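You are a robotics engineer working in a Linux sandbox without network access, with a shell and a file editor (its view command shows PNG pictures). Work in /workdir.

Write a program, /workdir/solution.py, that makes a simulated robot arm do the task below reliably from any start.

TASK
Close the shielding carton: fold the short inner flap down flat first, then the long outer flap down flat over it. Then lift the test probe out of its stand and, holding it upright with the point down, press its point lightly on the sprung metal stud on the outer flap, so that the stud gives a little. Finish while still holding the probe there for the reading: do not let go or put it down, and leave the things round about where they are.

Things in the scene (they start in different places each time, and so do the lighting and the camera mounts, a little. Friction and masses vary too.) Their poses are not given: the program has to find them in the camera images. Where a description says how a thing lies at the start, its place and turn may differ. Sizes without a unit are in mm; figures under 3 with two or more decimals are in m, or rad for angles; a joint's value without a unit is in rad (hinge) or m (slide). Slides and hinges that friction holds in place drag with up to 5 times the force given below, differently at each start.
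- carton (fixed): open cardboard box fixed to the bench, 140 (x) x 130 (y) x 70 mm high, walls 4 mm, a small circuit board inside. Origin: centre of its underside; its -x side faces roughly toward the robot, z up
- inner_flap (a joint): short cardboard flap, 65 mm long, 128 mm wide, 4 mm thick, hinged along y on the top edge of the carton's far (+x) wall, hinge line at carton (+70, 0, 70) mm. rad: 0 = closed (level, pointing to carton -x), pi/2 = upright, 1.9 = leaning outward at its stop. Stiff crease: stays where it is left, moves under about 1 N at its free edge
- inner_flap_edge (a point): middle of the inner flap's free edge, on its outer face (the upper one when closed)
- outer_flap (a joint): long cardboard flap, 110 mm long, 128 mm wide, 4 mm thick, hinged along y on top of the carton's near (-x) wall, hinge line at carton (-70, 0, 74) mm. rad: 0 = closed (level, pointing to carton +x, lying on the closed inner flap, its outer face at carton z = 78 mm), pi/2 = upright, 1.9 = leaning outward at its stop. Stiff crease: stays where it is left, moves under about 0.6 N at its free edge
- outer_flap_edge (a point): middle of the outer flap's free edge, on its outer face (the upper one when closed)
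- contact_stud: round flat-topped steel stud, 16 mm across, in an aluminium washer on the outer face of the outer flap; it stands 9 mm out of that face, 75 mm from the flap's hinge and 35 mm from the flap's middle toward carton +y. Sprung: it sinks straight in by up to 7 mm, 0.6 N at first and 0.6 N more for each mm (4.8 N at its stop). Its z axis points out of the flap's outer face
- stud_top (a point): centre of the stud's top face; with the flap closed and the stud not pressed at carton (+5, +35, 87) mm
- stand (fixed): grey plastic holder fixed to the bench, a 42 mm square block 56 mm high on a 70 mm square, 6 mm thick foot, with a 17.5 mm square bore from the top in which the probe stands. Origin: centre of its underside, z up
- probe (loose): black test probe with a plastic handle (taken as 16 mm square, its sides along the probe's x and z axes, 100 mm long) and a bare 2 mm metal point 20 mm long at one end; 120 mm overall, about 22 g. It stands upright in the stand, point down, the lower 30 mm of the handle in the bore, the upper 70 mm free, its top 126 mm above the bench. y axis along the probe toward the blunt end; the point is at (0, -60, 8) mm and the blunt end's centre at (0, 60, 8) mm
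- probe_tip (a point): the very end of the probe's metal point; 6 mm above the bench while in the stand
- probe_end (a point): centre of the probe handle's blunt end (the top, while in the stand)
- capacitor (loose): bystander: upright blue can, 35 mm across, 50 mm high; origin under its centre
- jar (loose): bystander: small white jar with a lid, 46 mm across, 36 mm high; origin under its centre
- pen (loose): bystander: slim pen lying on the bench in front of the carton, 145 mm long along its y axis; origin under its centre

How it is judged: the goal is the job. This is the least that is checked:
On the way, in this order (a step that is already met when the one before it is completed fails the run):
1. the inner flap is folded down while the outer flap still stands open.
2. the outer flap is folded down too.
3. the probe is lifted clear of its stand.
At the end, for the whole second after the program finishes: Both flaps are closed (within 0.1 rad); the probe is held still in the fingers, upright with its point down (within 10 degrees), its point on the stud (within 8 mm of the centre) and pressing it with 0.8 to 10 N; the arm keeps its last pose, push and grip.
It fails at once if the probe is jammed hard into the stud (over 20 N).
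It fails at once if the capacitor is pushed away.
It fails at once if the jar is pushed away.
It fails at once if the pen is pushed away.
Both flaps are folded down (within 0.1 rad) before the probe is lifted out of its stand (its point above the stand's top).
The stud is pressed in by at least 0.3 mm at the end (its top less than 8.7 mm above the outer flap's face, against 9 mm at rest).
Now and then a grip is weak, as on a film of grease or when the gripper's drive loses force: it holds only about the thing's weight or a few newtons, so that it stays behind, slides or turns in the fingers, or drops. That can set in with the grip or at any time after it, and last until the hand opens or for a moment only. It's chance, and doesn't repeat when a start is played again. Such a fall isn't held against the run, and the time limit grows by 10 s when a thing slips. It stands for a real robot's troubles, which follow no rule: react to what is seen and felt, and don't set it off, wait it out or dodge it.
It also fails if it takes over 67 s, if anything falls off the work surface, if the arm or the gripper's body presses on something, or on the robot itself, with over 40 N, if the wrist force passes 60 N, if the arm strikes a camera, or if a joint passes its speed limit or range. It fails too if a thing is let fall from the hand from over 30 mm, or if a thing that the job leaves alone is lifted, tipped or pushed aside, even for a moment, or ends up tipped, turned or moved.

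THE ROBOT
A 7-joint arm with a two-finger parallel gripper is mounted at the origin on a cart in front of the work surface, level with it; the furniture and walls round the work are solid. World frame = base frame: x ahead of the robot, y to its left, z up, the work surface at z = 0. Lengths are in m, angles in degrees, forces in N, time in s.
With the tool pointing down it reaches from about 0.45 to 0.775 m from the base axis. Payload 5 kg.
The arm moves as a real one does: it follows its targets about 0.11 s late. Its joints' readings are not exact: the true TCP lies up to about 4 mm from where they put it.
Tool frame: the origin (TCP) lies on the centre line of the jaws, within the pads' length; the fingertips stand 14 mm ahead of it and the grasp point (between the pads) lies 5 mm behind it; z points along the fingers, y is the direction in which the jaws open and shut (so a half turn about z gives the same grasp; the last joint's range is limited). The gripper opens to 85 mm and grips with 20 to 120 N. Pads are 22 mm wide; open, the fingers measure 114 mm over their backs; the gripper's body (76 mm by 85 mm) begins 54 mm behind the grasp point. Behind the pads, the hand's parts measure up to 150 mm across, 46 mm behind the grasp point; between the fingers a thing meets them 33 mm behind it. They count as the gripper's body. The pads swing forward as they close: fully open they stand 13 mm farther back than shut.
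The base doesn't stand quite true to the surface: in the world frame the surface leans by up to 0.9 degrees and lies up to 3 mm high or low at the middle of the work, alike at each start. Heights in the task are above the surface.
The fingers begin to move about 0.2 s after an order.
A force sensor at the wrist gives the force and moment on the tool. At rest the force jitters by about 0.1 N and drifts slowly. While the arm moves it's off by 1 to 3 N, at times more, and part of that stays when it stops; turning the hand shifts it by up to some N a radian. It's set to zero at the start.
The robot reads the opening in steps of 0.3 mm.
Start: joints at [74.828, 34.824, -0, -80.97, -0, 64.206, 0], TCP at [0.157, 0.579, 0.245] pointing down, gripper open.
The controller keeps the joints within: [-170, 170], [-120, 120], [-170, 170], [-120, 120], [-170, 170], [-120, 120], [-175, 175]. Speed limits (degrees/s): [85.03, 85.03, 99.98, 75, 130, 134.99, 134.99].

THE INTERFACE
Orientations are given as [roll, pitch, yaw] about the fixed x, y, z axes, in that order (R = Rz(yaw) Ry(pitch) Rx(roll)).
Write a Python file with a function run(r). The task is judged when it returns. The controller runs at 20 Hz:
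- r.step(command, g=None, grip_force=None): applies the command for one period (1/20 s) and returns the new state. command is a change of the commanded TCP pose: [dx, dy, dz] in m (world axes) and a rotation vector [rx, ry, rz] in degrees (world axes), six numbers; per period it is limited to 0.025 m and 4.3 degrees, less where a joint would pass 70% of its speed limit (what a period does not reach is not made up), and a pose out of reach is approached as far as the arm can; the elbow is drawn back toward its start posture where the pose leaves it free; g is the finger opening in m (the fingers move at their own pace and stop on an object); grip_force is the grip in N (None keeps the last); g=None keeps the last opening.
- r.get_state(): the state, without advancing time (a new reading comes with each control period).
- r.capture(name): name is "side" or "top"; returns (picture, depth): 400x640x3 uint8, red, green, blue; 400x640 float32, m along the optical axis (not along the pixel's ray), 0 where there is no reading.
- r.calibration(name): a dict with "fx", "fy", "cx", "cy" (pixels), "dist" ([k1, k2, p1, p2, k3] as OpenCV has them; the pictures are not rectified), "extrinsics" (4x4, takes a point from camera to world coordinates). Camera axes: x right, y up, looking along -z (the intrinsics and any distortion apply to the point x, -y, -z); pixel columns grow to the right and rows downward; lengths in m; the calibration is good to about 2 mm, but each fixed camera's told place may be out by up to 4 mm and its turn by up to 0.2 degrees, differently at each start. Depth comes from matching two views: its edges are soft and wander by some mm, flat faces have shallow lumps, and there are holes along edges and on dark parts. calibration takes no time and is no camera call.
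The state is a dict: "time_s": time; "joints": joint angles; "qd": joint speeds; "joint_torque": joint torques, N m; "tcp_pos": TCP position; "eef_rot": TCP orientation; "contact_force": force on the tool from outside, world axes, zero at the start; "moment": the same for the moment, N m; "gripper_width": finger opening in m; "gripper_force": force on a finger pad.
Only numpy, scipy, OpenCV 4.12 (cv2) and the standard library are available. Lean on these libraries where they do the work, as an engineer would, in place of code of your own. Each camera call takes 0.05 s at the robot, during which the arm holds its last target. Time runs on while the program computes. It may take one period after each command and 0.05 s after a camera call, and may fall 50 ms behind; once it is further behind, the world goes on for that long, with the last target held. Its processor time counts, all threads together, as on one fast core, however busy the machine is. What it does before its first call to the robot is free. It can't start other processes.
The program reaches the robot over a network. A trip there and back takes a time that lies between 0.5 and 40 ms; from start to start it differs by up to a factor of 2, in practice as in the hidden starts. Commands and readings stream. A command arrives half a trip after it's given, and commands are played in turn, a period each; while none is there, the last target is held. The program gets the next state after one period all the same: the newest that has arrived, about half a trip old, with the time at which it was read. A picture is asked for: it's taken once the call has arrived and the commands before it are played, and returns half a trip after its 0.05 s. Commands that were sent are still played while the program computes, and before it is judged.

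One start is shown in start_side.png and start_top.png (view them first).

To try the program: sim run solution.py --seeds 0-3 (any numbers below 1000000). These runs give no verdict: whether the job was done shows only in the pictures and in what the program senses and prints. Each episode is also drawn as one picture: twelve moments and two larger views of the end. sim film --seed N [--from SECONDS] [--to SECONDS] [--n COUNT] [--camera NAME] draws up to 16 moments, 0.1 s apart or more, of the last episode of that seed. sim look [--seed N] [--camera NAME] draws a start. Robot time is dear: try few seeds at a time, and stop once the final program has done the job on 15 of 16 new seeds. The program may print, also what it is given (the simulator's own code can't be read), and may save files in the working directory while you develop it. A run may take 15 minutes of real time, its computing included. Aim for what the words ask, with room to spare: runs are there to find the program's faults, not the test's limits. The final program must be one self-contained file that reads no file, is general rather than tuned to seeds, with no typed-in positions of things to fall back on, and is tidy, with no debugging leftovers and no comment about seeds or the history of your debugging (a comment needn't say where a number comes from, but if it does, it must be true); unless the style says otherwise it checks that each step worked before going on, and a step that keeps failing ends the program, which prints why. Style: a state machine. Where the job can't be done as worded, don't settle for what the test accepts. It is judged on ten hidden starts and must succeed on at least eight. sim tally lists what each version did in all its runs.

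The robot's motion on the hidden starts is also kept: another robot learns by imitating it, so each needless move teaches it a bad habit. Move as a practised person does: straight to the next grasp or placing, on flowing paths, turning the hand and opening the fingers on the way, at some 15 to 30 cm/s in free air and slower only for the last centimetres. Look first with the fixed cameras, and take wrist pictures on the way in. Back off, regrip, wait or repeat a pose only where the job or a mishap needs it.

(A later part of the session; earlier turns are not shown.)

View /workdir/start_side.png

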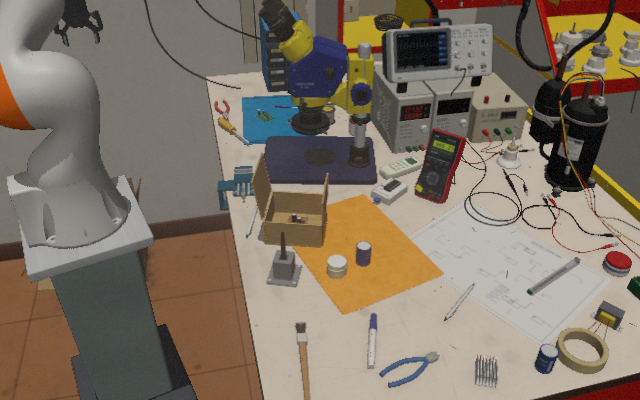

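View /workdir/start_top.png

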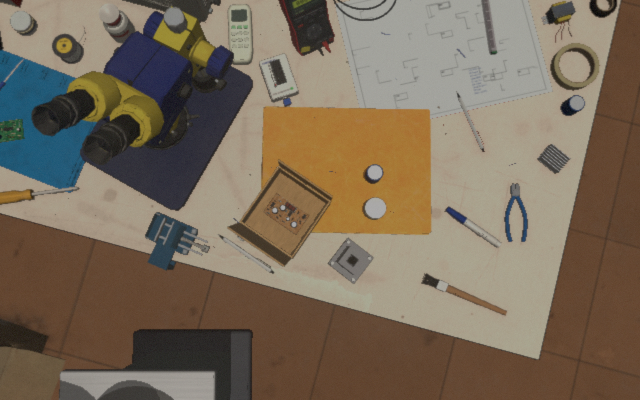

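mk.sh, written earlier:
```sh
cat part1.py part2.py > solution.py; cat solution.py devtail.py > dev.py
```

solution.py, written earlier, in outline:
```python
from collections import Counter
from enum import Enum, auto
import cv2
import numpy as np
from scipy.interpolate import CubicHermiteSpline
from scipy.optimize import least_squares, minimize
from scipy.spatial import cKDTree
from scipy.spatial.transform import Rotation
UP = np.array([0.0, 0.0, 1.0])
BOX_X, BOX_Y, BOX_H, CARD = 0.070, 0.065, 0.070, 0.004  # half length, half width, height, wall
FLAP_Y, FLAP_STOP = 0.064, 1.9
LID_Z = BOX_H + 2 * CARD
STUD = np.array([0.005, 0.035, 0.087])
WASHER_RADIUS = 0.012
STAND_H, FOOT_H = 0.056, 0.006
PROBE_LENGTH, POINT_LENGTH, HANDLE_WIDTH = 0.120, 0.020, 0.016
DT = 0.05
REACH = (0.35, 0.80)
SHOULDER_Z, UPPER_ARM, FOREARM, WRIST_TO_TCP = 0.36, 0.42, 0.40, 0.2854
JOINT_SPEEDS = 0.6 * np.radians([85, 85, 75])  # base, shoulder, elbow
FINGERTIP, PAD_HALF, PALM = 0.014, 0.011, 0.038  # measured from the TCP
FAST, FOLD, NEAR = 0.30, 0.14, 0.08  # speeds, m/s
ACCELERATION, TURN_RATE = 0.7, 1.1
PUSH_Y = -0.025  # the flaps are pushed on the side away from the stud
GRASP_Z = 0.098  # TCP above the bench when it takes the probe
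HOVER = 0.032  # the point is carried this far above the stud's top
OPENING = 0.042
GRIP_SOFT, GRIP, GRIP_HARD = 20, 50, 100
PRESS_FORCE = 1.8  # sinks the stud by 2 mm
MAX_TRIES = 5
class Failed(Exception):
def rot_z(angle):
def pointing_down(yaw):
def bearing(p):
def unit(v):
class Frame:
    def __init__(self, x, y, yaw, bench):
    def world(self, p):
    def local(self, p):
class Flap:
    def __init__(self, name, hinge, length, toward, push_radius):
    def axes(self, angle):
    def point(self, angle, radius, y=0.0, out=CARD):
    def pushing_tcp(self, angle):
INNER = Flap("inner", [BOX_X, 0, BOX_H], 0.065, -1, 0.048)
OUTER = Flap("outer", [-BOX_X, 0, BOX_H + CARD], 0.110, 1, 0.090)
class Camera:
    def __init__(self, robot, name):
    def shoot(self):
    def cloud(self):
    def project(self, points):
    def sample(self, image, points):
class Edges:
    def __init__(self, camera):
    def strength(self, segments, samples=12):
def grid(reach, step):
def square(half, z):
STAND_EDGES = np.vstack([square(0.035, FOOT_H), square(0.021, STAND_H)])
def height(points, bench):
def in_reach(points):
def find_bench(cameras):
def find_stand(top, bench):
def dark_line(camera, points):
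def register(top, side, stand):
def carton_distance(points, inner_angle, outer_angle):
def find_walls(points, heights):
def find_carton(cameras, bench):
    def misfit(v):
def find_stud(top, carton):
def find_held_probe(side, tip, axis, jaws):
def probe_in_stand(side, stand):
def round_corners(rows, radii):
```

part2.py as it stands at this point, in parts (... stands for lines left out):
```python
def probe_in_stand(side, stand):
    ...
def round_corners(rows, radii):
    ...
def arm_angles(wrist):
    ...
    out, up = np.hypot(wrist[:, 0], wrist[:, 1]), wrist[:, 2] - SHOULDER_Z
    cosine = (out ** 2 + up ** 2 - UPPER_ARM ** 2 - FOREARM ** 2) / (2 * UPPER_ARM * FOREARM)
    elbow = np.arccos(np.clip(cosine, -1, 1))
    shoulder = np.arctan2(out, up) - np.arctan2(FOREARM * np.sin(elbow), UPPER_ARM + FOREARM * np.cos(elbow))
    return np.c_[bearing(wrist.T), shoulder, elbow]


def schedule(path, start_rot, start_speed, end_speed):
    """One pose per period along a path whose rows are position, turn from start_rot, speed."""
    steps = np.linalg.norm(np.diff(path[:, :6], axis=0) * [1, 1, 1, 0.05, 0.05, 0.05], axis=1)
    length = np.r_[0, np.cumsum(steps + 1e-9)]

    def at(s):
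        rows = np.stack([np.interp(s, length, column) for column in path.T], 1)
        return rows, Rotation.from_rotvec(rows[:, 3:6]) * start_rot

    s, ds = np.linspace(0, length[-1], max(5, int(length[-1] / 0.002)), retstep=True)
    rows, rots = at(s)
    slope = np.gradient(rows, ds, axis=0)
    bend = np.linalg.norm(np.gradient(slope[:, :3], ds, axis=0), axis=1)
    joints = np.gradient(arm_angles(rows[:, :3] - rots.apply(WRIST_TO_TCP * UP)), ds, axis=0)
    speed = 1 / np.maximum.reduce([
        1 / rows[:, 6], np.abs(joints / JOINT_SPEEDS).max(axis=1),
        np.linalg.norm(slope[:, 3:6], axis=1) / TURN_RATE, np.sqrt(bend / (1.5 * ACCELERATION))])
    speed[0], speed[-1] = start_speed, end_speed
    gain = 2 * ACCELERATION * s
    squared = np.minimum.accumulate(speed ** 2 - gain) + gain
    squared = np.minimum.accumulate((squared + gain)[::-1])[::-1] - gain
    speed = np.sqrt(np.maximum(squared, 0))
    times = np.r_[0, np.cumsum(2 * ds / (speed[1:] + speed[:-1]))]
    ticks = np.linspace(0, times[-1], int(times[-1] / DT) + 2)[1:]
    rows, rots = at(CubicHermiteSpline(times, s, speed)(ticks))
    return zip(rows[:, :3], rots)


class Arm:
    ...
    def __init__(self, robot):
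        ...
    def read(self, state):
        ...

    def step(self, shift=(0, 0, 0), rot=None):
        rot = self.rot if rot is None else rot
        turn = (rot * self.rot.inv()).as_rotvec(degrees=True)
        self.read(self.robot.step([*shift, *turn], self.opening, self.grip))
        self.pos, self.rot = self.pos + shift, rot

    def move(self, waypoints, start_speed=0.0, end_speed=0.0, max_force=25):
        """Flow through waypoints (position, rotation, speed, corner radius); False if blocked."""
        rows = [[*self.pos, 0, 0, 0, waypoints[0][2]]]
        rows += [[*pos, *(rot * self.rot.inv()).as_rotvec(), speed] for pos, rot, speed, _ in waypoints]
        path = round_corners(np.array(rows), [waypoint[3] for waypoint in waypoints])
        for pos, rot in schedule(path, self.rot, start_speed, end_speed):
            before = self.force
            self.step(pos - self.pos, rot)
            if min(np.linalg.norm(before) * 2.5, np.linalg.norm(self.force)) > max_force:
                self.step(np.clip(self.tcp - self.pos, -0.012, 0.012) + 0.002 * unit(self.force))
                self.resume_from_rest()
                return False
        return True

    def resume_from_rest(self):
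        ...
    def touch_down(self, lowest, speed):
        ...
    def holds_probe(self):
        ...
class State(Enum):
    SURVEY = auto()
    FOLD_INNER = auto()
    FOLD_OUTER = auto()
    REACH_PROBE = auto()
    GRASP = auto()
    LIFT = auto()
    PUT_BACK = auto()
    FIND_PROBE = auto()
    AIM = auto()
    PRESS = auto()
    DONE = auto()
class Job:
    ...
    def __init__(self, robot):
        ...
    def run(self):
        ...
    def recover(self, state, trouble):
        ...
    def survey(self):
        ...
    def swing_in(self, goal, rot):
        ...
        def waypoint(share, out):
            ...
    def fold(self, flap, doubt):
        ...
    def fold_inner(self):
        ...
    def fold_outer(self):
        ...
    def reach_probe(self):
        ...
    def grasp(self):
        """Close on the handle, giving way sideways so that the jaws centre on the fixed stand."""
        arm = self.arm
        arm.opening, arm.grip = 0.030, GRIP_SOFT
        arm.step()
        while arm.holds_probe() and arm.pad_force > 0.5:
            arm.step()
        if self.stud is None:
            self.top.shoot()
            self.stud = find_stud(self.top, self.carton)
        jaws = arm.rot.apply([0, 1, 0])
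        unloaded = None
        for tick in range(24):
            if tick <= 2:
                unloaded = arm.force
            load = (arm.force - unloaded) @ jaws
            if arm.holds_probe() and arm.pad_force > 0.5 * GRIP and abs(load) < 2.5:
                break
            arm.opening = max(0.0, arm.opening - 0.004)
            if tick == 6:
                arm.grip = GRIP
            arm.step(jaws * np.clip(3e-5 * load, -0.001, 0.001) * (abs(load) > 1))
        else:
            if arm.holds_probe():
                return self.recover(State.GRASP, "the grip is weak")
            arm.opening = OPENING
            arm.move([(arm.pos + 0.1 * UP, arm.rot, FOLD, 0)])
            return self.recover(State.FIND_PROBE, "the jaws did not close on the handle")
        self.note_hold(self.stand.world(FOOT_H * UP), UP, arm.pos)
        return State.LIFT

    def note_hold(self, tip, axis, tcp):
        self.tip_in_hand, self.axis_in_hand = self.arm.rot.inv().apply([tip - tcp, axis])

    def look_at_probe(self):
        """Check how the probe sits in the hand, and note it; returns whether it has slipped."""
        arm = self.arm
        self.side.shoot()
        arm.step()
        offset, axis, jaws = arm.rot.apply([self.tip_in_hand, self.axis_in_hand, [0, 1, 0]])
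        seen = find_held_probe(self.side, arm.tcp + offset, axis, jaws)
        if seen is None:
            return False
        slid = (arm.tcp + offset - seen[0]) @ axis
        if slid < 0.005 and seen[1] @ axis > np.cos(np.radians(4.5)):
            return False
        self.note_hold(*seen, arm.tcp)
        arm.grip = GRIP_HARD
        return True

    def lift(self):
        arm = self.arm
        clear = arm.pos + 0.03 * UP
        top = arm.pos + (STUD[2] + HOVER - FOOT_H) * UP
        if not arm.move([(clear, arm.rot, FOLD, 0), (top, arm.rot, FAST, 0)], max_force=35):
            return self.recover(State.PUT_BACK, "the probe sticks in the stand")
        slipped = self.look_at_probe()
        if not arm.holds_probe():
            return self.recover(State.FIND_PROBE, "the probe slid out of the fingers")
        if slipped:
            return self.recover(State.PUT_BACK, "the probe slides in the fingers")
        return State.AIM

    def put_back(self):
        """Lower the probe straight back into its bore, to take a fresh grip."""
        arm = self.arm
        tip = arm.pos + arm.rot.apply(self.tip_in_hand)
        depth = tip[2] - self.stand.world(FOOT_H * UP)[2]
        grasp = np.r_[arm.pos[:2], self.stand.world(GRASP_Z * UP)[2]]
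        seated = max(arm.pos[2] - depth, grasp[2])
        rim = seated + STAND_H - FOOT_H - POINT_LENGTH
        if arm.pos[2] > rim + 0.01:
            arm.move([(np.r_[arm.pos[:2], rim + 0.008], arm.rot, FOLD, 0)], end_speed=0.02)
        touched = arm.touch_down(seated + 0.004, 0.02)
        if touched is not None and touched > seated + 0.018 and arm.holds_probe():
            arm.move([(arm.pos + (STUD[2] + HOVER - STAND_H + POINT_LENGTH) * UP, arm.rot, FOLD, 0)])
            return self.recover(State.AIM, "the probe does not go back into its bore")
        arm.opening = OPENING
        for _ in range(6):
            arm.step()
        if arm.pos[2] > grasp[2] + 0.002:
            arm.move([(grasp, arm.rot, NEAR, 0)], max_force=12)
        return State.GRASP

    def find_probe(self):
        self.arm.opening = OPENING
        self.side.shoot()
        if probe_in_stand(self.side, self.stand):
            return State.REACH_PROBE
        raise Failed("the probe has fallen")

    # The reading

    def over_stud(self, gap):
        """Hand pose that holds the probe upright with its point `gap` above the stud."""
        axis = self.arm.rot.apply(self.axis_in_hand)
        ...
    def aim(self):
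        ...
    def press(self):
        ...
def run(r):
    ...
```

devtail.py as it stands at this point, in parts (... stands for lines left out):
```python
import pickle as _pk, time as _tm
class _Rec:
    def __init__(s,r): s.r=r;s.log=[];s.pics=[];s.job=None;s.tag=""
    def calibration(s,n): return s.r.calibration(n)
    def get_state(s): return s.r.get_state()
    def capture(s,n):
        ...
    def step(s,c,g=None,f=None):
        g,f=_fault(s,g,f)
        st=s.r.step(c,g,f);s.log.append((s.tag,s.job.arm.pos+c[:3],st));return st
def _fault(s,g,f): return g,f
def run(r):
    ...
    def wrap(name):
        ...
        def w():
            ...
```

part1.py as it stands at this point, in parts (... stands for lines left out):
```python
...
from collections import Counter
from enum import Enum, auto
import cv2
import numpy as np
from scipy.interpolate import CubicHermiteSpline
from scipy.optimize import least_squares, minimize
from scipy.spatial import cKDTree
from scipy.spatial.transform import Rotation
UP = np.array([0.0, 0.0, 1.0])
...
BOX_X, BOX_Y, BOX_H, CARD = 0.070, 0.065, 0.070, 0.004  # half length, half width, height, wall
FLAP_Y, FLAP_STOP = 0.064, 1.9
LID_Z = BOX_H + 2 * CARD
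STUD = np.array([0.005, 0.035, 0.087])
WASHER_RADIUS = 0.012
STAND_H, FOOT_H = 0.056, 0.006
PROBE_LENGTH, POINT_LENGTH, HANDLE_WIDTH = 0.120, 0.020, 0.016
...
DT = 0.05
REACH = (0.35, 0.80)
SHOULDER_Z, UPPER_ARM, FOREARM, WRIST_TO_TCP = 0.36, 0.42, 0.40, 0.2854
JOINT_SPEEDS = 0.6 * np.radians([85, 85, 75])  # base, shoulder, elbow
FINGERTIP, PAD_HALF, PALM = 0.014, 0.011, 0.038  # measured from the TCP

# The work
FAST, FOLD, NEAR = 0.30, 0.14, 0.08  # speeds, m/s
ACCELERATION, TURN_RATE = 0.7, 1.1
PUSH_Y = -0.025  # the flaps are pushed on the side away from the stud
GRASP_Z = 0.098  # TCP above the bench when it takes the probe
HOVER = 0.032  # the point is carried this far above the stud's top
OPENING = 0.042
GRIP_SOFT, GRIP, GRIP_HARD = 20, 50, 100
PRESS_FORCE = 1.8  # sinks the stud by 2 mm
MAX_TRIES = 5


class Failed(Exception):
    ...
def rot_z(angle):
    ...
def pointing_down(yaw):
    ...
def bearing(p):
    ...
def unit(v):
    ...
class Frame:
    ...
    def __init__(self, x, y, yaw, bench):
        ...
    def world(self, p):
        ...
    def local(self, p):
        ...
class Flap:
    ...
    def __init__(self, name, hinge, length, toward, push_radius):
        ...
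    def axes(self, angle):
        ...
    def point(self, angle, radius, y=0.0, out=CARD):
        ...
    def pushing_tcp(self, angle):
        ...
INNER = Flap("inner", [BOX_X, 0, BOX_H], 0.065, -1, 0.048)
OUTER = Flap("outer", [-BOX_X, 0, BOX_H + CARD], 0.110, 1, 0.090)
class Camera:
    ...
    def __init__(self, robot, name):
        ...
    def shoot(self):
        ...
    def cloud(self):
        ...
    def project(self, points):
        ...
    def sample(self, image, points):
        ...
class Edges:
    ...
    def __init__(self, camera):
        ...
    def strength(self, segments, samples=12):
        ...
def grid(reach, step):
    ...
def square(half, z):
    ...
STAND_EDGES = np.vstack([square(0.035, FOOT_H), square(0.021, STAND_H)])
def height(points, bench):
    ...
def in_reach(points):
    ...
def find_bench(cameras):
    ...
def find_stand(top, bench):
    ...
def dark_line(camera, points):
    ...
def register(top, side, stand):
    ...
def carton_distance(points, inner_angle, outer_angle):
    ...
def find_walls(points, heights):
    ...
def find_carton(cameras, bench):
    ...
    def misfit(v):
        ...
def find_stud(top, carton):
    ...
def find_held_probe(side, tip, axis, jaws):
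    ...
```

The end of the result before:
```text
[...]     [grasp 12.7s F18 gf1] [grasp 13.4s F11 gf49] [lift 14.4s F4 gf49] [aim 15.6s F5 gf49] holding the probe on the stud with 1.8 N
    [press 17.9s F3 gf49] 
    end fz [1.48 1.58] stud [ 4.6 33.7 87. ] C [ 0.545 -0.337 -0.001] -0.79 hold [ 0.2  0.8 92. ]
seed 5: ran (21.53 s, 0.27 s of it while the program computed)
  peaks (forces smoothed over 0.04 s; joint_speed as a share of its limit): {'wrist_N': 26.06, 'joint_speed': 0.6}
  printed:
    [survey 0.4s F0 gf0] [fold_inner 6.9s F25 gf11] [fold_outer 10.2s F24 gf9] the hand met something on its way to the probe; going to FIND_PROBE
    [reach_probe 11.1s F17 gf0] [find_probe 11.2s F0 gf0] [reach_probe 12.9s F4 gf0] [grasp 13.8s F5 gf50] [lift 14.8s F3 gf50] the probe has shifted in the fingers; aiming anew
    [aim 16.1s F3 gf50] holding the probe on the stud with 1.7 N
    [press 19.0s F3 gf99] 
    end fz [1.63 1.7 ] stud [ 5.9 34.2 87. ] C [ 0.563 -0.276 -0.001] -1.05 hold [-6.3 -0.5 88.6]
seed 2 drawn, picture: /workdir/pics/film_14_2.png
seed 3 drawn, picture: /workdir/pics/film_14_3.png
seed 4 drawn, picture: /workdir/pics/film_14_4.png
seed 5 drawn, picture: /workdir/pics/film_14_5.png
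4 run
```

```bash
cd /workdir; cat > t6.py <<'E'
import pickle,glob,sys,numpy as np
np.set_printoptions(precision=1,suppress=True,linewidth=200,floatmode="fixed")
d=pickle.load(open(sorted(glob.glob("data/r_*"))[int(sys.argv[1])],"rb"))
pi={p[3]:p[1] for p in d["pics"]}
for i,(t,c,s) in enumerate(d["log"]):
  if float(sys.argv[2])<s["time_s"]<float(sys.argv[3]):
    if i in pi: print("PIC",pi[i])
    print("%.2f"%s["time_s"],t,c[:3]*1000,(s["tcp_pos"]-c[:3])*1000,s["contact_force"],"w%.1f gf%.1f"%(s["gripper_width"]*1000,s["gripper_force"]))
E
python3 -c "
import pickle,glob
for f in sorted(glob.glob('data/r_*')): print(pickle.load(open(f,'rb'))['C'])"
python3 t6.py 3 9.2 13.4
```

```text
(array([ 0.56260135, -0.27606654, -0.00075706]), np.float64(-1.0521325176751017))
(array([ 0.54472008, -0.33726175, -0.00060497]), np.float64(-0.7904148148190082))
(array([ 0.54015794, -0.33763164, -0.00098134]), np.float64(-0.40532856914477927))
(array([ 0.54246311, -0.26038132, -0.00098048]), np.float64(-0.5139575116197898))
9.22 fold_outer [ 532.1 -284.2  114.6] [-6.1  3.2 15.5] [-0.2 -2.2  2.3] w0.0 gf1.3
9.27 fold_outer [ 533.8 -285.1  108.0] [-5.1  2.6 16.0] [-0.6 -2.5  2.8] w0.0 gf1.3
9.32 fold_outer [ 535.0 -285.7  101.8] [-3.9  1.9 15.9] [-0.5 -2.9  3.3] w0.0 gf1.3
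9.37 fold_outer [ 535.8 -286.1   97.2] [-2.8  1.3 14.0] [-0.2 -2.3  3.1] w0.0 gf1.3
9.42 fold_outer [ 536.3 -286.4   94.3] [-1.8  0.8 10.8] [-0.7 -2.4  2.3] w0.0 gf1.3
9.47 fold_outer [ 536.5 -286.5   93.0] [-1.1  0.4  7.0] [-0.5 -2.7  1.7] w0.0 gf1.2
9.52 fold_outer [ 536.5 -286.5   92.6] [-0.5  0.1  3.8] [-1.9 -3.2  0.9] w0.0 gf1.2
9.57 fold_outer [ 536.5 -286.5   92.2] [-0.4 -0.1  2.0] [-1.9 -2.2  1.3] w0.0 gf1.2
9.62 fold_outer [ 536.5 -286.5   91.8] [-0.2 -0.1  1.3] [-2.8 -1.7  1.8] w0.0 gf1.2
9.67 fold_outer [ 536.5 -286.5   91.4] [-0.1 -0.1  1.1] [-2.8 -1.2  2.3] w0.0 gf1.1
9.72 fold_outer [ 536.5 -286.5   91.0] [-0.1 -0.1  1.0] [-2.9 -1.5  2.5] w0.0 gf1.1
9.77 fold_outer [ 536.5 -286.5   90.6] [-0.1 -0.1  1.0] [-2.7 -1.4  2.3] w0.0 gf1.2
9.82 fold_outer [ 536.5 -286.5   90.2] [-0.1 -0.1  1.0] [-3.1 -1.6  2.1] w0.0 gf1.2
9.87 fold_outer [ 536.5 -286.5   89.8] [-0.1 -0.2  1.1] [-5.3 -0.3 13.4] w0.0 gf6.7
9.92 fold_outer [ 536.5 -286.5   92.9] [-0.0 -0.2 -2.1] [-7.7  0.8 21.8] w0.0 gf10.9
9.97 reach_probe [ 536.4 -286.7   93.8] [ 0.0  0.1 -2.7] [-5.1 -0.6  7.1] w0.0 gf3.8
10.02 reach_probe [ 536.1 -287.3   96.3] [ 0.3  0.7 -4.2] [-1.3  0.2  0.3] w0.0 gf0.0
10.07 reach_probe [ 535.7 -288.3  100.5] [ 0.7  1.7 -7.0] [-1.0 -0.2  0.0] w0.0 gf0.0
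10.12 reach_probe [ 535.1 -289.7  106.3] [  1.1   2.7 -10.7] [-0.8 -0.3 -1.4] w0.0 gf0.0
10.17 reach_probe [ 534.4 -291.6  113.8] [  1.4   3.7 -14.7] [-0.7 -0.2 -1.1] w2.3 gf0.0
10.22 reach_probe [ 533.5 -293.8  123.0] [  1.8   4.7 -18.8] [-0.9 -0.2 -1.2] w9.5 gf0.0
10.27 reach_probe [ 532.3 -296.6  133.7] [  2.2   5.7 -22.6] [-0.7 -0.8 -1.0] w16.9 gf0.0
10.32 reach_probe [ 530.6 -300.7  143.5] [  3.1   7.8 -24.0] [-0.5 -0.3 -1.9] w24.4 gf0.0
10.37 reach_probe [ 528.2 -306.4  151.4] [  4.5  10.8 -22.3] [-0.7 -0.0  0.1] w32.1 gf0.0
10.42 reach_probe [ 525.0 -314.2  158.0] [  6.3  14.9 -19.2] [-1.1  0.6  1.3] w39.6 gf0.0
10.47 reach_probe [ 521.1 -323.7  162.9] [  8.2  19.1 -15.5] [-0.8  1.4  1.0] w41.9 gf0.0
10.52 reach_probe [ 516.7 -334.5  166.1] [  9.8  22.9 -11.6] [0.3 1.8 0.8] w41.9 gf0.0
10.57 reach_probe [ 512.4 -344.9  167.7] [10.6 24.8 -7.6] [-0.4  1.3  0.4] w41.9 gf0.0
10.62 reach_probe [ 508.2 -355.1  168.2] [10.7 25.1 -4.2] [-0.1  0.5  0.6] w41.9 gf0.0
10.67 reach_probe [ 504.0 -365.2  168.2] [10.7 24.9 -1.8] [-0.5  0.0 -0.3] w41.9 gf0.0
10.72 reach_probe [ 499.8 -375.3  168.2] [10.5 24.7 -0.6] [-0.7  1.0  0.9] w41.9 gf0.0
10.77 reach_probe [ 495.7 -385.2  168.1] [10.4 24.4  0.1] [-0.6  0.3 -0.1] w41.9 gf0.0
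10.82 reach_probe [ 492.3 -393.7  166.4] [ 9.7 22.9  1.8] [-1.0 -0.8  0.9] w41.9 gf0.0
10.87 reach_probe [ 489.5 -400.2  162.9] [ 8.3 19.7  5.0] [-1.5 -1.4  1.3] w41.9 gf0.0
10.92 reach_probe [ 487.6 -404.9  157.8] [ 6.6 15.4  8.8] [-1.9 -1.2  2.4] w41.9 gf0.0
10.97 reach_probe [ 486.5 -407.7  150.9] [ 4.8 10.9 13.0] [-1.8 -0.8  1.3] w41.9 gf0.0
11.02 reach_probe [ 486.1 -408.6  142.1] [ 2.9  6.4 17.4] [-2.0 -1.2  1.6] w41.9 gf0.0
11.07 reach_probe [ 486.1 -408.6  132.2] [ 1.4  2.8 21.1] [-2.6 -1.7  2.4] w41.9 gf0.0
11.12 reach_probe [ 486.1 -408.6  123.5] [ 0.6  0.9 22.0] [-2.8 -0.6  1.4] w41.9 gf0.0
11.17 reach_probe [ 486.1 -408.6  116.0] [ 0.3  0.1 20.5] [-1.9  0.1  0.1] w41.9 gf0.0
11.22 reach_probe [ 486.1 -408.6  109.6] [ 0.1  0.0 18.2] [-1.2  0.1  0.1] w41.9 gf0.0
11.27 reach_probe [ 486.1 -408.6  104.0] [ 0.0 -0.0 15.8] [-1.3  0.4 -1.0] w41.9 gf0.0
11.32 reach_probe [ 486.1 -408.6   99.7] [ 0.0 -0.0 13.2] [-1.8  0.0 -0.5] w41.9 gf0.0
11.37 reach_probe [ 486.1 -408.6   97.1] [-0.0  0.0  9.8] [-1.4 -0.7 -1.1] w41.9 gf0.0
11.42 reach_probe [ 486.1 -408.6   96.2] [-0.0  0.0  5.9] [-0.7  0.2 -0.8] w41.9 gf0.0
11.47 grasp [ 486.1 -408.6   96.2] [-0.1  0.1  2.7] [-1.0  0.0 -1.2] w41.9 gf0.0
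PIC top
11.59 grasp [ 486.1 -408.6   96.2] [-0.0  0.0  0.2] [-1.1  0.0 -0.3] w41.9 gf0.0
11.64 grasp [ 486.1 -408.6   96.2] [0.0 0.0 0.0] [-1.2  0.2 -0.1] w41.9 gf0.0
11.69 grasp [ 486.1 -408.6   96.2] [ 0.0  0.1 -0.0] [-1.2 -0.1 -0.0] w36.2 gf0.0
11.74 grasp [ 486.1 -408.6   96.2] [ 0.0 -0.0 -0.0] [-1.2  0.0 -0.0] w30.4 gf0.0
11.79 grasp [ 486.1 -408.6   96.2] [-0.0 -0.0 -0.0] [-1.1  0.1 -0.0] w27.6 gf0.0
11.84 grasp [ 486.1 -408.6   96.2] [ 0.1 -0.0  0.0] [-1.3 -0.0 -0.0] w23.5 gf0.0
11.89 grasp [ 486.1 -408.6   96.2] [-0.0 -0.1  0.1] [-12.8  -4.9  10.6] w19.8 gf7.5
11.94 grasp [ 485.7 -408.8   96.2] [-0.4 -0.4  0.1] [-24.9 -11.3  16.1] w16.4 gf46.9
11.99 grasp [ 485.1 -409.2   96.2] [-0.4 -0.4  0.1] [-17.6  -7.2  10.7] w16.1 gf48.2
12.04 grasp [ 484.6 -409.4   96.2] [-0.0 -0.2  0.2] [-15.1  -6.1   9.2] w16.1 gf48.1
12.09 grasp [ 484.2 -409.7   96.2] [ 0.2 -0.1  0.2] [-11.5  -4.1   7.3] w16.1 gf48.1
12.14 grasp [ 483.9 -409.8   96.2] [ 0.2 -0.1  0.2] [-7.8 -2.5  5.7] w16.1 gf48.1
12.19 grasp [ 483.7 -409.9   96.2] [ 0.3 -0.0  0.2] [-4.9 -1.2  4.9] w15.8 gf48.0
12.24 grasp [ 483.6 -410.0   96.2] [0.3 0.0 0.1] [-2.9 -0.5  3.9] w15.8 gf48.0
12.29 lift [ 483.6 -410.0   97.1] [ 0.2 -0.0 -0.8] [-1.9  0.1  3.3] w15.8 gf48.0
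12.34 lift [ 483.6 -410.0   99.7] [ 0.1  0.0 -3.2] [-1.0  0.0 -0.6] w15.8 gf48.1
12.39 lift [ 483.6 -410.0  104.0] [ 0.0  0.1 -6.9] [-1.1  0.2 -1.1] w15.8 gf48.1
12.44 lift [ 483.6 -410.0  110.1] [ -0.0   0.1 -10.9] [-0.8 -0.0 -1.4] w15.8 gf48.1
12.49 lift [ 483.6 -410.0  117.0] [ -0.1   0.1 -14.3] [-0.9 -0.7 -1.8] w15.8 gf48.1
12.54 lift [ 483.6 -410.0  124.0] [ -0.1   0.2 -16.1] [-1.1 -0.3 -1.6] w15.8 gf48.1
12.59 lift [ 483.6 -410.0  131.1] [ -0.0   0.0 -16.9] [-1.3 -0.6 -1.2] w15.8 gf48.1
12.64 lift [ 483.6 -410.0  138.9] [  0.0   0.0 -17.9] [-1.4 -0.2  0.3] w15.8 gf48.1
12.69 lift [ 483.6 -410.0  147.4] [  0.0   0.0 -19.4] [-1.1 -0.4 -0.0] w15.8 gf48.1
12.74 lift [ 483.6 -410.0  156.8] [  0.0   0.0 -21.3] [-0.6  0.1 -0.1] w15.8 gf48.1
12.79 lift [ 483.6 -410.0  167.2] [  0.1   0.1 -23.4] [-0.6  0.8 -0.4] w15.8 gf48.1
12.84 lift [ 483.6 -410.0  178.2] [  0.0   0.0 -25.3] [-0.6  1.6 -0.7] w15.8 gf48.1
12.89 lift [ 483.6 -410.0  187.7] [  0.1   0.0 -24.8] [-1.6  1.1 -1.2] w15.8 gf48.1
12.94 lift [ 483.6 -410.0  195.4] [  0.1  -0.0 -22.3] [-1.2  0.2  0.7] w15.8 gf48.1
12.99 lift [ 483.6 -410.0  201.5] [  0.2  -0.1 -18.6] [-0.9 -0.3  1.0] w15.8 gf48.1
13.04 lift [ 483.6 -410.0  205.8] [  0.2  -0.1 -14.5] [-1.4  0.1  1.5] w15.8 gf48.1
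13.09 lift [ 483.6 -410.0  208.4] [  0.2  -0.1 -10.3] [-0.9  0.3  1.1] w15.8 gf48.1
13.14 lift [ 483.6 -410.0  209.2] [ 0.2 -0.1 -6.0] [-0.7  0.1  1.5] w15.8 gf48.1
PIC side
13.28 lift [ 483.6 -410.0  209.2] [ 0.1 -0.1 -0.4] [-1.1  0.4  0.4] w15.8 gf48.1
13.32 put_back [ 483.6 -410.0  208.5] [ 0.1 -0.1  0.7] [-1.1  0.1 -0.1] w15.2 gf98.0
13.38 put_back [ 483.6 -410.0  206.1] [ 0.1 -0.0  3.1] [-1.0  0.0  0.0] w15.2 gf97.9
```

```bash
cd /workdir; python3 - <<'E'
s=open("part2.py").read()
def rep(a,b):
    global s
    assert s.count(a)==1,a
    s=s.replace(a,b)
rep('''        for pos, rot in schedule(path, self.rot, start_speed, end_speed):
            before = self.force
            self.step(pos - self.pos, rot)
            if min(np.linalg.norm(before) * 2.5, np.linalg.norm(self.force)) > max_force:
''','''        for tick, (pos, rot) in enumerate(schedule(path, self.rot, end_speed)):
            self.step(pos - self.pos, rot)
            # The first readings can still show a touch that the hand is just leaving.
            if tick >= 3 and np.linalg.norm(self.force) > max_force:
''')
rep("def move(self, waypoints, start_speed=0.0, end_speed","def move(self, waypoints, end_speed")
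rep("start_rot, start_speed, end_speed):","start_rot, end_speed):")
rep("= start_speed, end_speed","= 0, end_speed")
a=s.index("        unloaded = None\n");b=s.index("    def note_hold")
s=s[:a]+'''        unloaded, closed_ticks = arm.force, 0
        for tick in range(30):
            if tick <= 2:
                unloaded = arm.force
            load = (arm.force - unloaded) @ jaws
            if arm.holds_probe():
                closed_ticks += 1
                if closed_ticks > 5 and arm.pad_force < 0.5 * GRIP_SOFT:
                    return self.recover(State.GRASP, "the grip is weak")
                if abs(load) < 2.5 and arm.pad_force > 0.7 * GRIP:
                    self.note_hold(self.stand.world(FOOT_H * UP), UP, arm.pos)
                    return State.LIFT
                if abs(load) < 6 and arm.pad_force > 0.5 * GRIP_SOFT:
                    arm.grip = GRIP
            arm.opening = arm.opening - 0.003 if arm.opening > 0.013 else 0.0
            arm.step(jaws * np.clip(3.5e-5 * load, -0.001, 0.001) * (abs(load) > 1))
        if arm.holds_probe():
            return self.recover(State.GRASP, "the grip does not settle")
        arm.opening = OPENING
        arm.move([(arm.pos + 0.1 * UP, arm.rot, FOLD, 0)])
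        return self.recover(State.FIND_PROBE, "the jaws did not close on the handle")

'''+s[b:]
rep('''        self.side.shoot()
        arm.step()
        offset, axis, jaws = arm.rot.apply([self.tip_in_hand, self.axis_in_hand, [0, 1, 0]])
        seen = find_held_probe(self.side, arm.tcp + offset, axis, jaws)
        if seen is None:
            return False
        slid = (arm.tcp + offset - seen[0]) @ axis
        if slid < 0.005 and seen[1] @ axis > np.cos(np.radians(4.5)):
            return False
        self.note_hold(*seen, arm.tcp)
''','''        for _ in range(3):
            if np.linalg.norm(arm.tcp - arm.pos) > 0.0035:
                arm.step()
        tcp = (arm.tcp + arm.pos) / 2  # the arm is still closing in on its target
        self.side.shoot()
        offset, axis, jaws = arm.rot.apply([self.tip_in_hand, self.axis_in_hand, [0, 1, 0]])
        seen = find_held_probe(self.side, tcp + offset, axis, jaws)
        if seen is None:
            return False
        slid = (tcp + offset - seen[0]) @ axis
        if slid < 0.0055 and seen[1] @ axis > np.cos(np.radians(4.5)):
            return False
        self.note_hold(*seen, tcp)
''')
open("part2.py","w").write(s)
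t=open("devtail.py").read()
t=t.replace("def _fault(s",'''_fh=find_held_probe
def find_held_probe(side,tip,axis,jaws):
    o=_fh(side,tip,axis,jaws)
    print("<probe",None if o is None else (np.round((o[0]-tip)*1000,1).tolist(),round(float(np.degrees(np.arccos(min(1,o[1]@axis)))))),">",end=" ");return o
def _fault(s''')
open("devtail.py","w").write(t)
E
sh mk.sh; sim run dev.py --seeds 2-7
```

```text
seed 2: ran (19.51 s, 0.2 s of it while the program computed)
  peaks (forces smoothed over 0.04 s; joint_speed as a share of its limit): {'wrist_N': 19.59, 'joint_speed': 0.6}
  printed:
    [survey 0.3s F0 gf0] [fold_inner 6.5s F20 gf9] [fold_outer 9.9s F23 gf11] [reach_probe 11.4s F8 gf0] [grasp 12.4s F20 gf53] <probe ([0.0, 0.0, -2.0], 0) > [lift 13.4s F2 gf52] <probe ([-0.8, 1.4, 1.0], 1) > [aim 14.7s F3 gf52] <probe ([-0.8, 1.4, 0.0], 1) > holding the probe on the stud with 1.7 N
    [press 17.0s F2 gf53] 
    end fz [1.67 1.64] stud [ 4.6 34.6 87. ] C [ 0.542 -0.26  -0.001] -0.51 hold [ 0.7 -4.2 92. ]
seed 3: ran (19.58 s, 0.23 s of it while the program computed)
  peaks (forces smoothed over 0.04 s; joint_speed as a share of its limit): {'wrist_N': 26.36, 'joint_speed': 0.6}
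  printed:
    [survey 0.4s F0 gf0] [fold_inner 6.8s F26 gf12] [fold_outer 10.2s F25 gf10] [reach_probe 11.7s F20 gf0] [grasp 12.5s F5 gf53] <probe ([0.0, 0.0, -1.0], 0) > [lift 13.6s F3 gf52] <probe ([-0.4, 0.5, 0.0], 1) > [aim 14.9s F3 gf52] <probe ([-1.1, 1.3, -4.0], 1) > holding the probe on the stud with 1.6 N
    [press 17.1s F2 gf53] 
    end fz [1.27 1.22] stud [ 3.6 35.4 87. ] C [ 0.54  -0.338 -0.001] -0.41 hold [ 0.8 -0.1 92. ]
seed 4: ran (19.21 s, 0.25 s of it while the program computed)
  peaks (forces smoothed over 0.04 s; joint_speed as a share of its limit): {'wrist_N': 21.25, 'joint_speed': 0.6}
  printed:
    [survey 0.4s F0 gf0] [fold_inner 6.6s F24 gf10] [fold_outer 9.9s F21 gf10] [reach_probe 11.4s F6 gf0] [grasp 12.2s F14 gf53] <probe ([0.5, -1.5, -1.0], 1) > [lift 13.2s F3 gf53] <probe ([-0.9, 3.0, 3.1], 2) > [aim 14.5s F6 gf53] <probe ([-0.5, 1.5, -1.0], 1) > holding the probe on the stud with 1.8 N
    [press 16.7s F3 gf53] 
    end fz [1.47 1.45] stud [ 5.  34.3 87. ] C [ 0.544 -0.338 -0.001] -0.78 hold [ 0.2  0.3 92. ]
seed 5: ran (20.12 s, 0.26 s of it while the program computed)
  peaks (forces smoothed over 0.04 s; joint_speed as a share of its limit): {'wrist_N': 26.18, 'joint_speed': 0.6}
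  printed:
    [survey 0.4s F0 gf0] [fold_inner 6.9s F25 gf12] [fold_outer 10.2s F24 gf9] [reach_probe 12.0s F17 gf0] [grasp 12.9s F5 gf54] <probe ([-1.6, 0.1, 1.0], 1) > [lift 14.0s F3 gf54] <probe ([-3.1, 0.1, 3.1], 2) > [aim 15.2s F3 gf54] <probe ([-4.7, 0.2, 2.1], 3) > holding the probe on the stud with 1.8 N
    [press 17.6s F2 gf54] 
    end fz [1.55 1.53] stud [ 5.9 34.2 87. ] C [ 0.563 -0.276 -0.001] -1.05 hold [ 1.5 -0.5 92. ]
seed 6: ran (19.42 s, 0.22 s of it while the program computed)
  peaks (forces smoothed over 0.04 s; joint_speed as a share of its limit): {'wrist_N': 22.66, 'joint_speed': 0.6}
  printed:
    [survey 0.4s F0 gf0] [fold_inner 6.6s F24 gf11] [fold_outer 10.0s F25 gf12] [reach_probe 11.4s F10 gf0] [grasp 12.3s F14 gf54] <probe ([0.0, 0.0, -2.0], 0) > [lift 13.4s F4 gf54] <probe ([0.0, 0.0, 3.0], 0) > [aim 14.6s F5 gf54] <probe ([-2.6, 1.7, 4.1], 2) > holding the probe on the stud with 1.9 N
    [press 16.9s F3 gf54] 
    end fz [1.83 1.8 ] stud [ 3.  34.2 87. ] C [ 0.566 -0.263 -0.001] -0.4 hold [ 1.2 -2.4 92. ]
seed 7: ran (19.49 s, 0.24 s of it while the program computed)
  peaks (forces smoothed over 0.04 s; joint_speed as a share of its limit): {'wrist_N': 28.67, 'joint_speed': 0.6}
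  printed:
    [survey 0.4s F0 gf0] [fold_inner 6.5s F24 gf11] [fold_outer 9.8s F29 gf14] [reach_probe 11.3s F26 gf0] [grasp 12.2s F11 gf54] <probe ([0.0, 0.0, -1.0], 0) > [lift 13.3s F3 gf53] <probe ([-1.4, 0.7, 0.0], 1) > [aim 14.6s F4 gf53] <probe ([0.0, 0.0, -1.0], 0) > holding the probe on the stud with 1.9 N
    [press 17.0s F2 gf54] 
    end fz [1.73 1.74] stud [ 5.3 36.  87. ] C [ 0.53  -0.239 -0.001] -0.48 hold [ 1.  -2.2 92. ]
seed 2 drawn, picture: /workdir/pics/film_20_2.png
seed 3 drawn, picture: /workdir/pics/film_20_3.png
seed 4 drawn, picture: /workdir/pics/film_20_4.png
seed 5 drawn, picture: /workdir/pics/film_20_5.png
seed 6 drawn, picture: /workdir/pics/film_20_6.png
seed 7 drawn, picture: /workdir/pics/film_20_7.png
6 run
```

```bash
cd /workdir; cat > t7.py <<'E'
import pickle,glob,sys,numpy as np,cv2
from solution import *
class R:
    def __init__(s,c): s.c=c
    def calibration(s,n): return s.c[n]
n=int(sys.argv[1]);tiles=[]
for f in sorted(glob.glob("data/r_*"))[-n:]:
    d=pickle.load(open(f,"rb"));c=Camera(R(d["cal"]),"side");c.pos=d["cam"][1]
    u,v=c.project(d["stud"]).round().astype(int)
    im=d["pics"][-1][2][0][v-42:v+10,u-16:u+16,::-1]
    t=cv2.resize(np.uint8(255*(im/im.max())**.7),None,fx=9,fy=9,interpolation=cv2.INTER_CUBIC)
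    cv2.putText(t,"%.3f %.3f"%tuple(d["C"][0][:2]),(2,14),0,.5,(0,255,0));tiles.append(t)
    L=[(t,c,s) for t,c,s in d["log"] if t=="press"];z=np.array([s["tcp_pos"][2] for _,_,s in L]);F=np.array([s["contact_force"][2] for _,_,s in L])
    k=(z<z[-1]+.005)&(z>z[-1]+.003);free=np.median(F[k]);on=z[F-free>.45][np.flatnonzero(z[F-free>.45]<z[-1]+.003)[0]]
    P=np.array([s["tcp_pos"] for _,_,s in d["log"]]);T=d["tall"];T=T[T[:,2]>.25]
    print(d["C"][0][:2].round(3),"sunk %.1f"%((on-z[-1])*1000),"contact vs predicted %.1f"%((on-.092-d["stud"][2])*1000),"F %.2f"%(F[-6:].mean()-free),"clear %.0f"%(1000*cKDTree(T[:,:2]).query(P[:,:2])[0].min()))
while len(tiles)%6:tiles.append(tiles[0]*0)
cv2.imwrite("t.png",np.vstack([np.hstack(tiles[k:k+6]) for k in range(0,len(tiles),6)]))
E
python3 t7.py 6
```

View /workdir/t.png

View /workdir/pics/film_20_5.png

```text
[ 0.563 -0.276] sunk 1.9 contact vs predicted -1.8 F 1.81 clear 112
[ 0.54  -0.338] sunk 1.9 contact vs predicted -0.4 F 1.70 clear 129
[ 0.544 -0.338] sunk 1.8 contact vs predicted -1.2 F 1.61 clear 125
[ 0.542 -0.26 ] sunk 2.2 contact vs predicted -1.6 F 1.79 clear 125
[ 0.53  -0.239] sunk 2.3 contact vs predicted -1.4 F 1.85 clear 102
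[ 0.566 -0.263] sunk 2.2 contact vs predicted -1.2 F 1.94 clear 117
```

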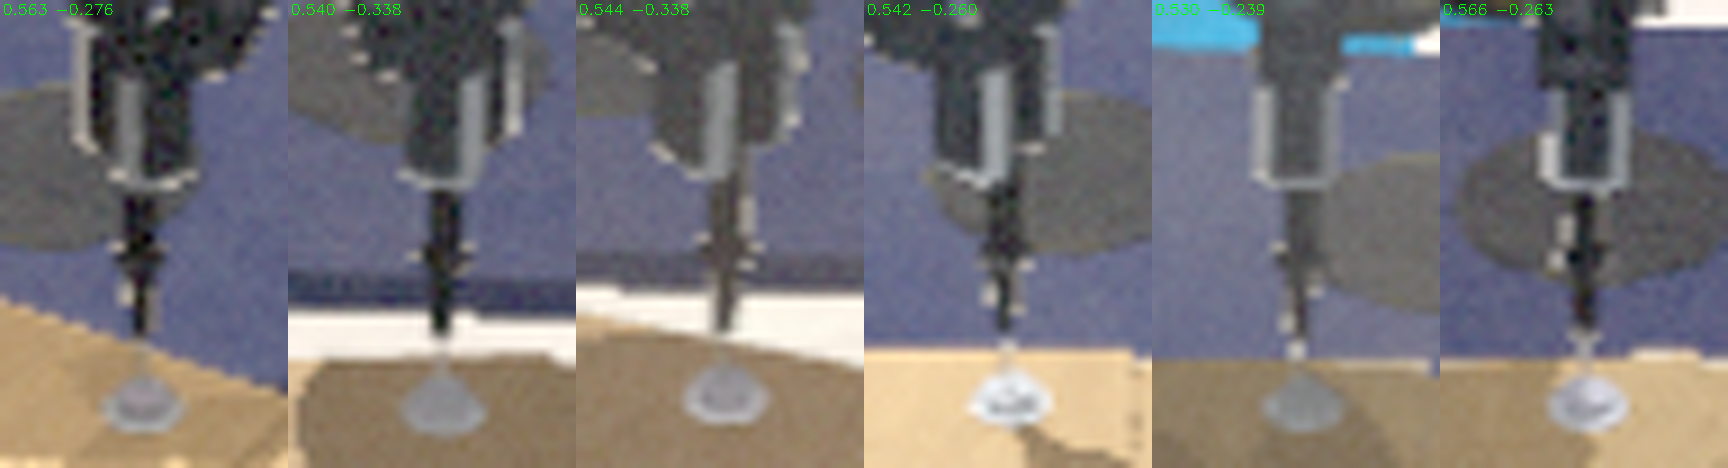

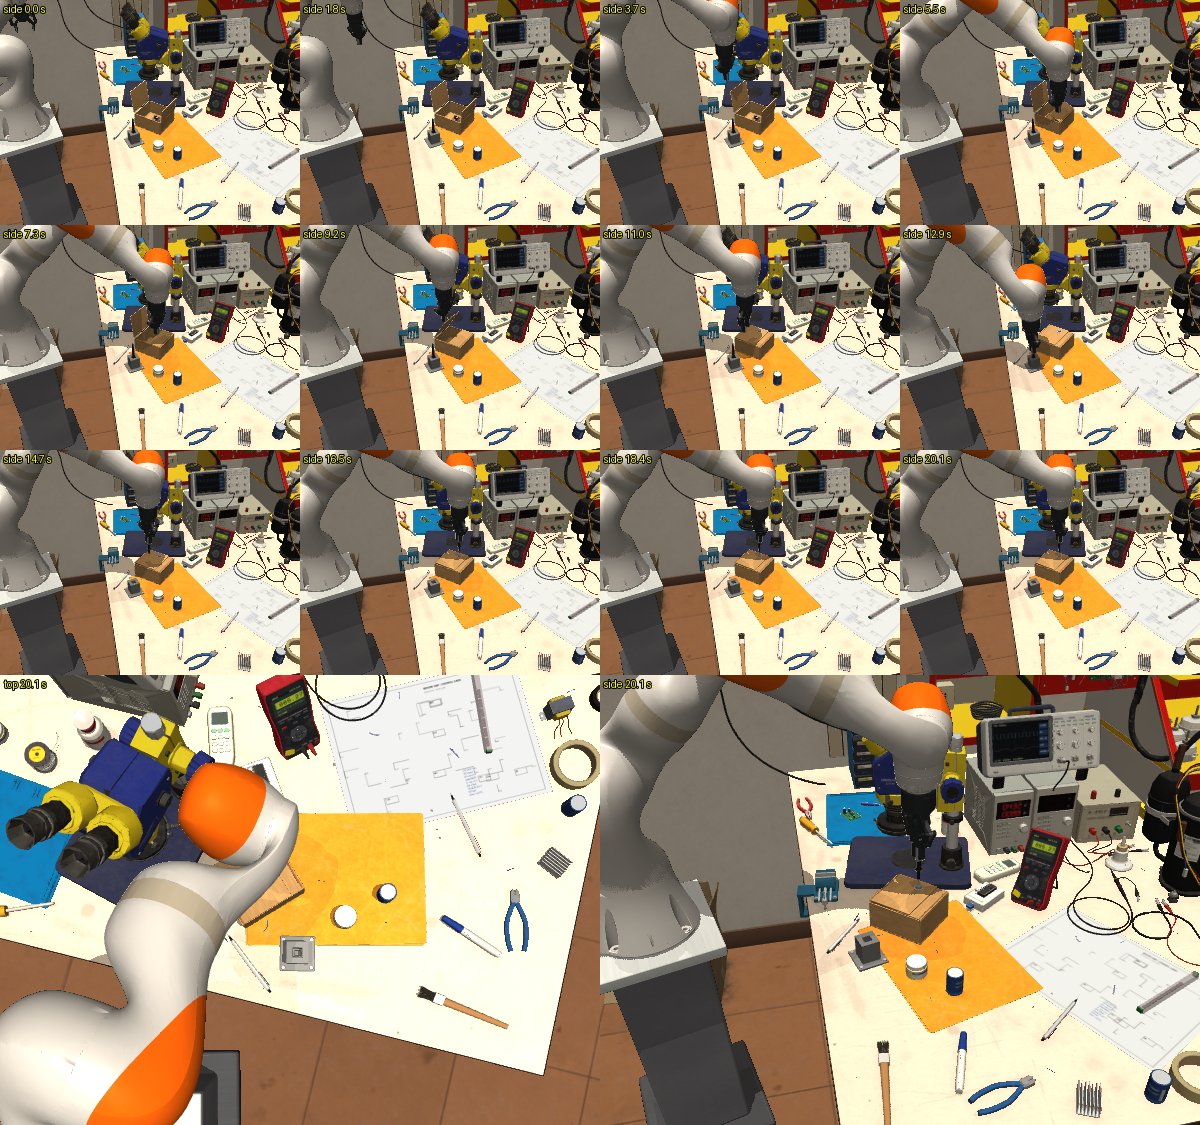

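```bash
cd /workdir; cat > t8.py <<'E'
import pickle,glob,sys,numpy as np,cv2
from solution import *
np.set_printoptions(precision=1,suppress=True,linewidth=200)
class R:
    def __init__(s,c): s.c=c
    def calibration(s,n): return s.c[n]
cases=[]
for f in sorted(glob.glob("data/r_*"))[4:10]:
    d=pickle.load(open(f,"rb"));L=d["log"]
    g=[x for x in L if x[0]=="grasp"][-1];hold=d["S"][0]+.006*UP-g[1]
    for tag,n,p,i in d["pics"]:
        if n=="side" and tag in("lift","aim","press","end"):
            c=Camera(R(d["cal"]),"side");c.pos=d["cam"][1];c.rgb=np.float32(p[0]);s=L[i-1]
            cases.append((c,(s[1]+s[2]["tcp_pos"])/2+hold,pointing_down(np.radians(s[2]["eef_rot"][2])).apply([0,1,0])))
def fh(side,tip,axis,jaws,pen,w,thr,cap,rng,mode):
    sideways = np.cross(jaws, axis)
    pivot = tip + (GRASP_Z - FOOT_H) * axis
    turns, shifts = (g.ravel() for g in np.meshgrid(np.radians(np.arange(-24, 25, 1.0)), np.arange(-rng, rng+.0001, 0.001)))
    axes = np.outer(np.cos(turns), axis) + np.outer(np.sin(turns), sideways)
    origins = pivot + np.outer(shifts, sideways)
    down = np.arange(0.034, 0.125, 0.001)
    P=origins[:, None] - down[:, None] * axes[:, None]
    b=side.rgb.sum(2)+1
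    if mode: b=cv2.GaussianBlur(b,(3,1),mode)
    a=w*unit(np.cross(tip-side.pos,UP));l,m,r=(side.sample(b,P+k*a) for k in(-1,0,1))
    darkness=np.clip(1-m/np.minimum(l,r),0,1)
    score = np.cumsum(np.minimum(darkness, cap) - thr, axis=1) - (pen * np.abs(shifts))[:, None]
    line, end = np.unravel_index(score.argmax(), score.shape)
    t=origins[line] - (down[end] + POINT_LENGTH) * axes[line]-tip
    return np.degrees(turns[line]),t@sideways*1000,t[2]*1000,score.max()
for prm in[(600,.011,.2,.7,.003,0),(200,.011,.2,.7,.004,0),(200,.011,.15,.7,.004,0),(200,.011,.12,.7,.004,.8),(100,.011,.12,.7,.004,.8),(200,.013,.12,.7,.004,.8),(200,.013,.15,.7,.004,0),(200,.009,.12,.7,.004,0.6)]:
    o=np.array([fh(c,t,UP,j,*prm) for c,t,j in cases]);print(prm,"std",o.std(0),"min",o.min(0),"max",o.max(0))
E
python3 t8.py
python3 - <<'E'
s=open("part2.py").read()
def rep(a,b):
    global s
    assert s.count(a)==1,a
    s=s.replace(a,b)
rep("(STUD[2] + HOVER - FOOT_H)","(CARRY_Z - FOOT_H)")
rep("(STUD[2] + HOVER - STAND_H + POINT_LENGTH)","(CARRY_Z - STAND_H + POINT_LENGTH)")
open("part2.py","w").write(s)
s=open("part1.py").read()
rep("HOVER = 0.032  # the point is carried this far above the stud's top","CARRY_Z = 0.115  # the point is lifted this high above the bench\nHOVER = 0.014  # and brought this far above the stud's top")
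open("part1.py","w").write(s)
E
sh mk.sh; cat > fault.py <<'E'
_T=None
def _fault(s,g,f):
    global _T
    if _T is None: _T=TICKS[int(abs(s.r.calibration("top")["extrinsics"][0,3])*1e6)%len(TICKS)];print("DROP at",_T)
    n=sum(1 for t,_,_ in s.log if t in("lift","aim"))
    if _T<=n and getattr(s,"k",0)<5: s.k=getattr(s,"k",0)+1;return 0.0175,f
    return g,f
E
(cat dev.py; echo "TICKS=[14,18,22,26,30]"; cat fault.py) > devf.py; sim run devf.py --seeds 8-11
```

```text
(600, 0.011, 0.2, 0.7, 0.003, 0) std [0.9 1.4 2.2 4.2] min [-3.   0.  -4.   6.7] max [ 0.   4.8  4.1 19.9]
(200, 0.011, 0.2, 0.7, 0.004, 0) std [1.9 1.6 2.2 4.1] min [-4.  -0.9 -4.   7.2] max [ 3.   4.8  4.1 19.9]
(200, 0.011, 0.15, 0.7, 0.004, 0) std [2.  1.7 2.  4.2] min [-4.  -0.9 -4.   9.2] max [ 3.   4.8  3.1 22. ]
(200, 0.011, 0.12, 0.7, 0.004, 0.8) std [0.9 1.5 4.  5. ] min [-3.  -1.6 -4.   6.7] max [ 1.   4.8 14.  22.7]
(100, 0.011, 0.12, 0.7, 0.004, 0.8) std [1.3 1.4 4.  5. ] min [-3.  -1.6 -4.   6.7] max [ 2.   4.2 14.  22.7]
(200, 0.013, 0.12, 0.7, 0.004, 0.8) std [0.9 1.4 4.  5. ] min [-3.  -1.6 -4.   6.7] max [ 1.   4.8 14.  22.6]
(200, 0.013, 0.15, 0.7, 0.004, 0) std [1.9 1.6 2.1 4.2] min [-4.  -0.9 -4.   9. ] max [ 3.   4.8  3.1 21.9]
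(200, 0.009, 0.12, 0.7, 0.004, 0.6) std [1.1 1.5 2.5 4.8] min [-3.  -1.6 -5.   7.7] max [ 1.   4.8  6.  22.9]
seed 8: stopped at 14.97 s: the force at the wrist passed 60 N (14.97 s, 0.31 s of it while the program computed)
  peaks (forces smoothed over 0.04 s; joint_speed as a share of its limit): {'wrist_N': 60.07, 'joint_speed': 0.6}
  printed:
    [survey 0.5s F0 gf0] DROP at 18
    [fold_inner 6.0s F17 gf8] [fold_outer 9.3s F30 gf14] [reach_probe 10.8s F15 gf0] [grasp 11.4s F5 gf50] <probe ([1.2, -1.1, 0.0], 1) > [lift 12.5s F5 gf49] <probe None > the probe fell from the fingers; going to FIND_PROBE
    [aim 13.7s F6 gf0] [find_probe 13.8s F0 gf0] 
seed 9: ran (37.8 s, 0.28 s of it while the program computed)
  peaks (forces smoothed over 0.04 s; joint_speed as a share of its limit): {'wrist_N': 20.86, 'joint_speed': 0.6}
  printed:
    [survey 0.4s F0 gf0] DROP at 26
    [fold_inner 6.6s F22 gf9] [fold_outer 10.0s F24 gf11] [reach_probe 11.5s F10 gf0] [grasp 12.5s F19 gf53] <probe ([1.6, -0.5, -2.0], 1) > [lift 13.5s F4 gf53] <probe ([-2.1, 0.7, -36.0], 1) > the probe met something on the way; going to AIM
    [aim 14.9s F14 gf51] <probe ([1.4, -0.5, 7.0], 1) > [aim 15.6s F6 gf97] the stud is not felt to give; going to AIM
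    [press 20.1s F5 gf98] <probe ([0.0, 0.0, 12.0], 0) > [aim 20.6s F3 gf97] the stud is not felt to give; going to AIM
    [press 25.1s F5 gf98] <probe ([1.4, -0.5, 6.0], 1) > [aim 25.7s F3 gf97] the stud is not felt to give; going to AIM
    [press 30.2s F5 gf98] <probe ([-1.3, 0.4, 14.0], 1) > [aim 30.9s F3 gf97] the stud is not felt to give; going to AIM
    [press 35.3s F5 gf98] stopped: AIM keeps failing: the stud is not felt to give
    
    end fz [-0.39 -0.42] stud [ 4.4 34.9 87. ] C [ 0.575 -0.26  -0.001] -0.45 hold [ -0.9  -3.7 128. ]
seed 10: ran (19.25 s, 0.28 s of it while the program computed)
  peaks (forces smoothed over 0.04 s; joint_speed as a share of its limit): {'wrist_N': 26.38, 'joint_speed': 0.6}
  printed:
    [survey 0.4s F0 gf0] DROP at 14
    [fold_inner 6.4s F20 gf9] [fold_outer 9.7s F20 gf10] [reach_probe 11.2s F13 gf0] [grasp 12.2s F15 gf54] <probe None > [lift 13.2s F3 gf0] <probe None > the probe fell from the fingers; going to FIND_PROBE
    [aim 14.5s F3 gf0] [find_probe 14.6s F0 gf0] the hand met something on its way to the probe; going to FIND_PROBE
    [reach_probe 16.7s F28 gf0] stopped: the probe has fallen
    
    end fz [ 0.04 -0.04] stud [ 2.9 33.2 87. ] C [ 0.516 -0.243 -0.001] -0.55 hold [ 1.  -3.3 92. ]
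seed 11: ran (39.24 s, 0.25 s of it while the program computed)
  peaks (forces smoothed over 0.04 s; joint_speed as a share of its limit): {'wrist_N': 20.59, 'joint_speed': 0.59}
  printed:
    [survey 0.4s F0 gf0] DROP at 26
    [fold_inner 6.2s F21 gf10] [fold_outer 9.5s F20 gf9] [reach_probe 11.0s F18 gf0] [grasp 11.7s F8 gf53] <probe ([-0.8, 1.4, -1.0], 1) > [lift 12.7s F3 gf51] <probe ([-3.4, 5.9, -38.8], 3) > the probe met something on the way; going to AIM
    [aim 14.2s F13 gf52] <probe None > [aim 14.9s F16 gf97] the stud is not felt to give; going to AIM
    [press 19.9s F5 gf98] <probe None > [aim 20.5s F2 gf97] the stud is not felt to give; going to AIM
    [press 25.5s F5 gf98] <probe None > [aim 26.1s F3 gf97] the stud is not felt to give; going to AIM
    [press 31.1s F5 gf98] <probe None > [aim 31.8s F3 gf97] the stud is not felt to give; going to AIM
    [press 36.7s F6 gf98] stopped: AIM keeps failing: the stud is not felt to give
    
    end fz [-0.33 -0.35] stud [ 8.3 30.7 87. ] C [ 0.547 -0.244 -0.001] -0.58 hold [ -6.4  -0.7 130.8]
seed 8 drawn, picture: /workdir/pics/film_24_8.png
seed 9 drawn, picture: /workdir/pics/film_24_9.png
seed 10 drawn, picture: /workdir/pics/film_24_10.png
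seed 11 drawn, picture: /workdir/pics/film_24_11.png
4 run
```

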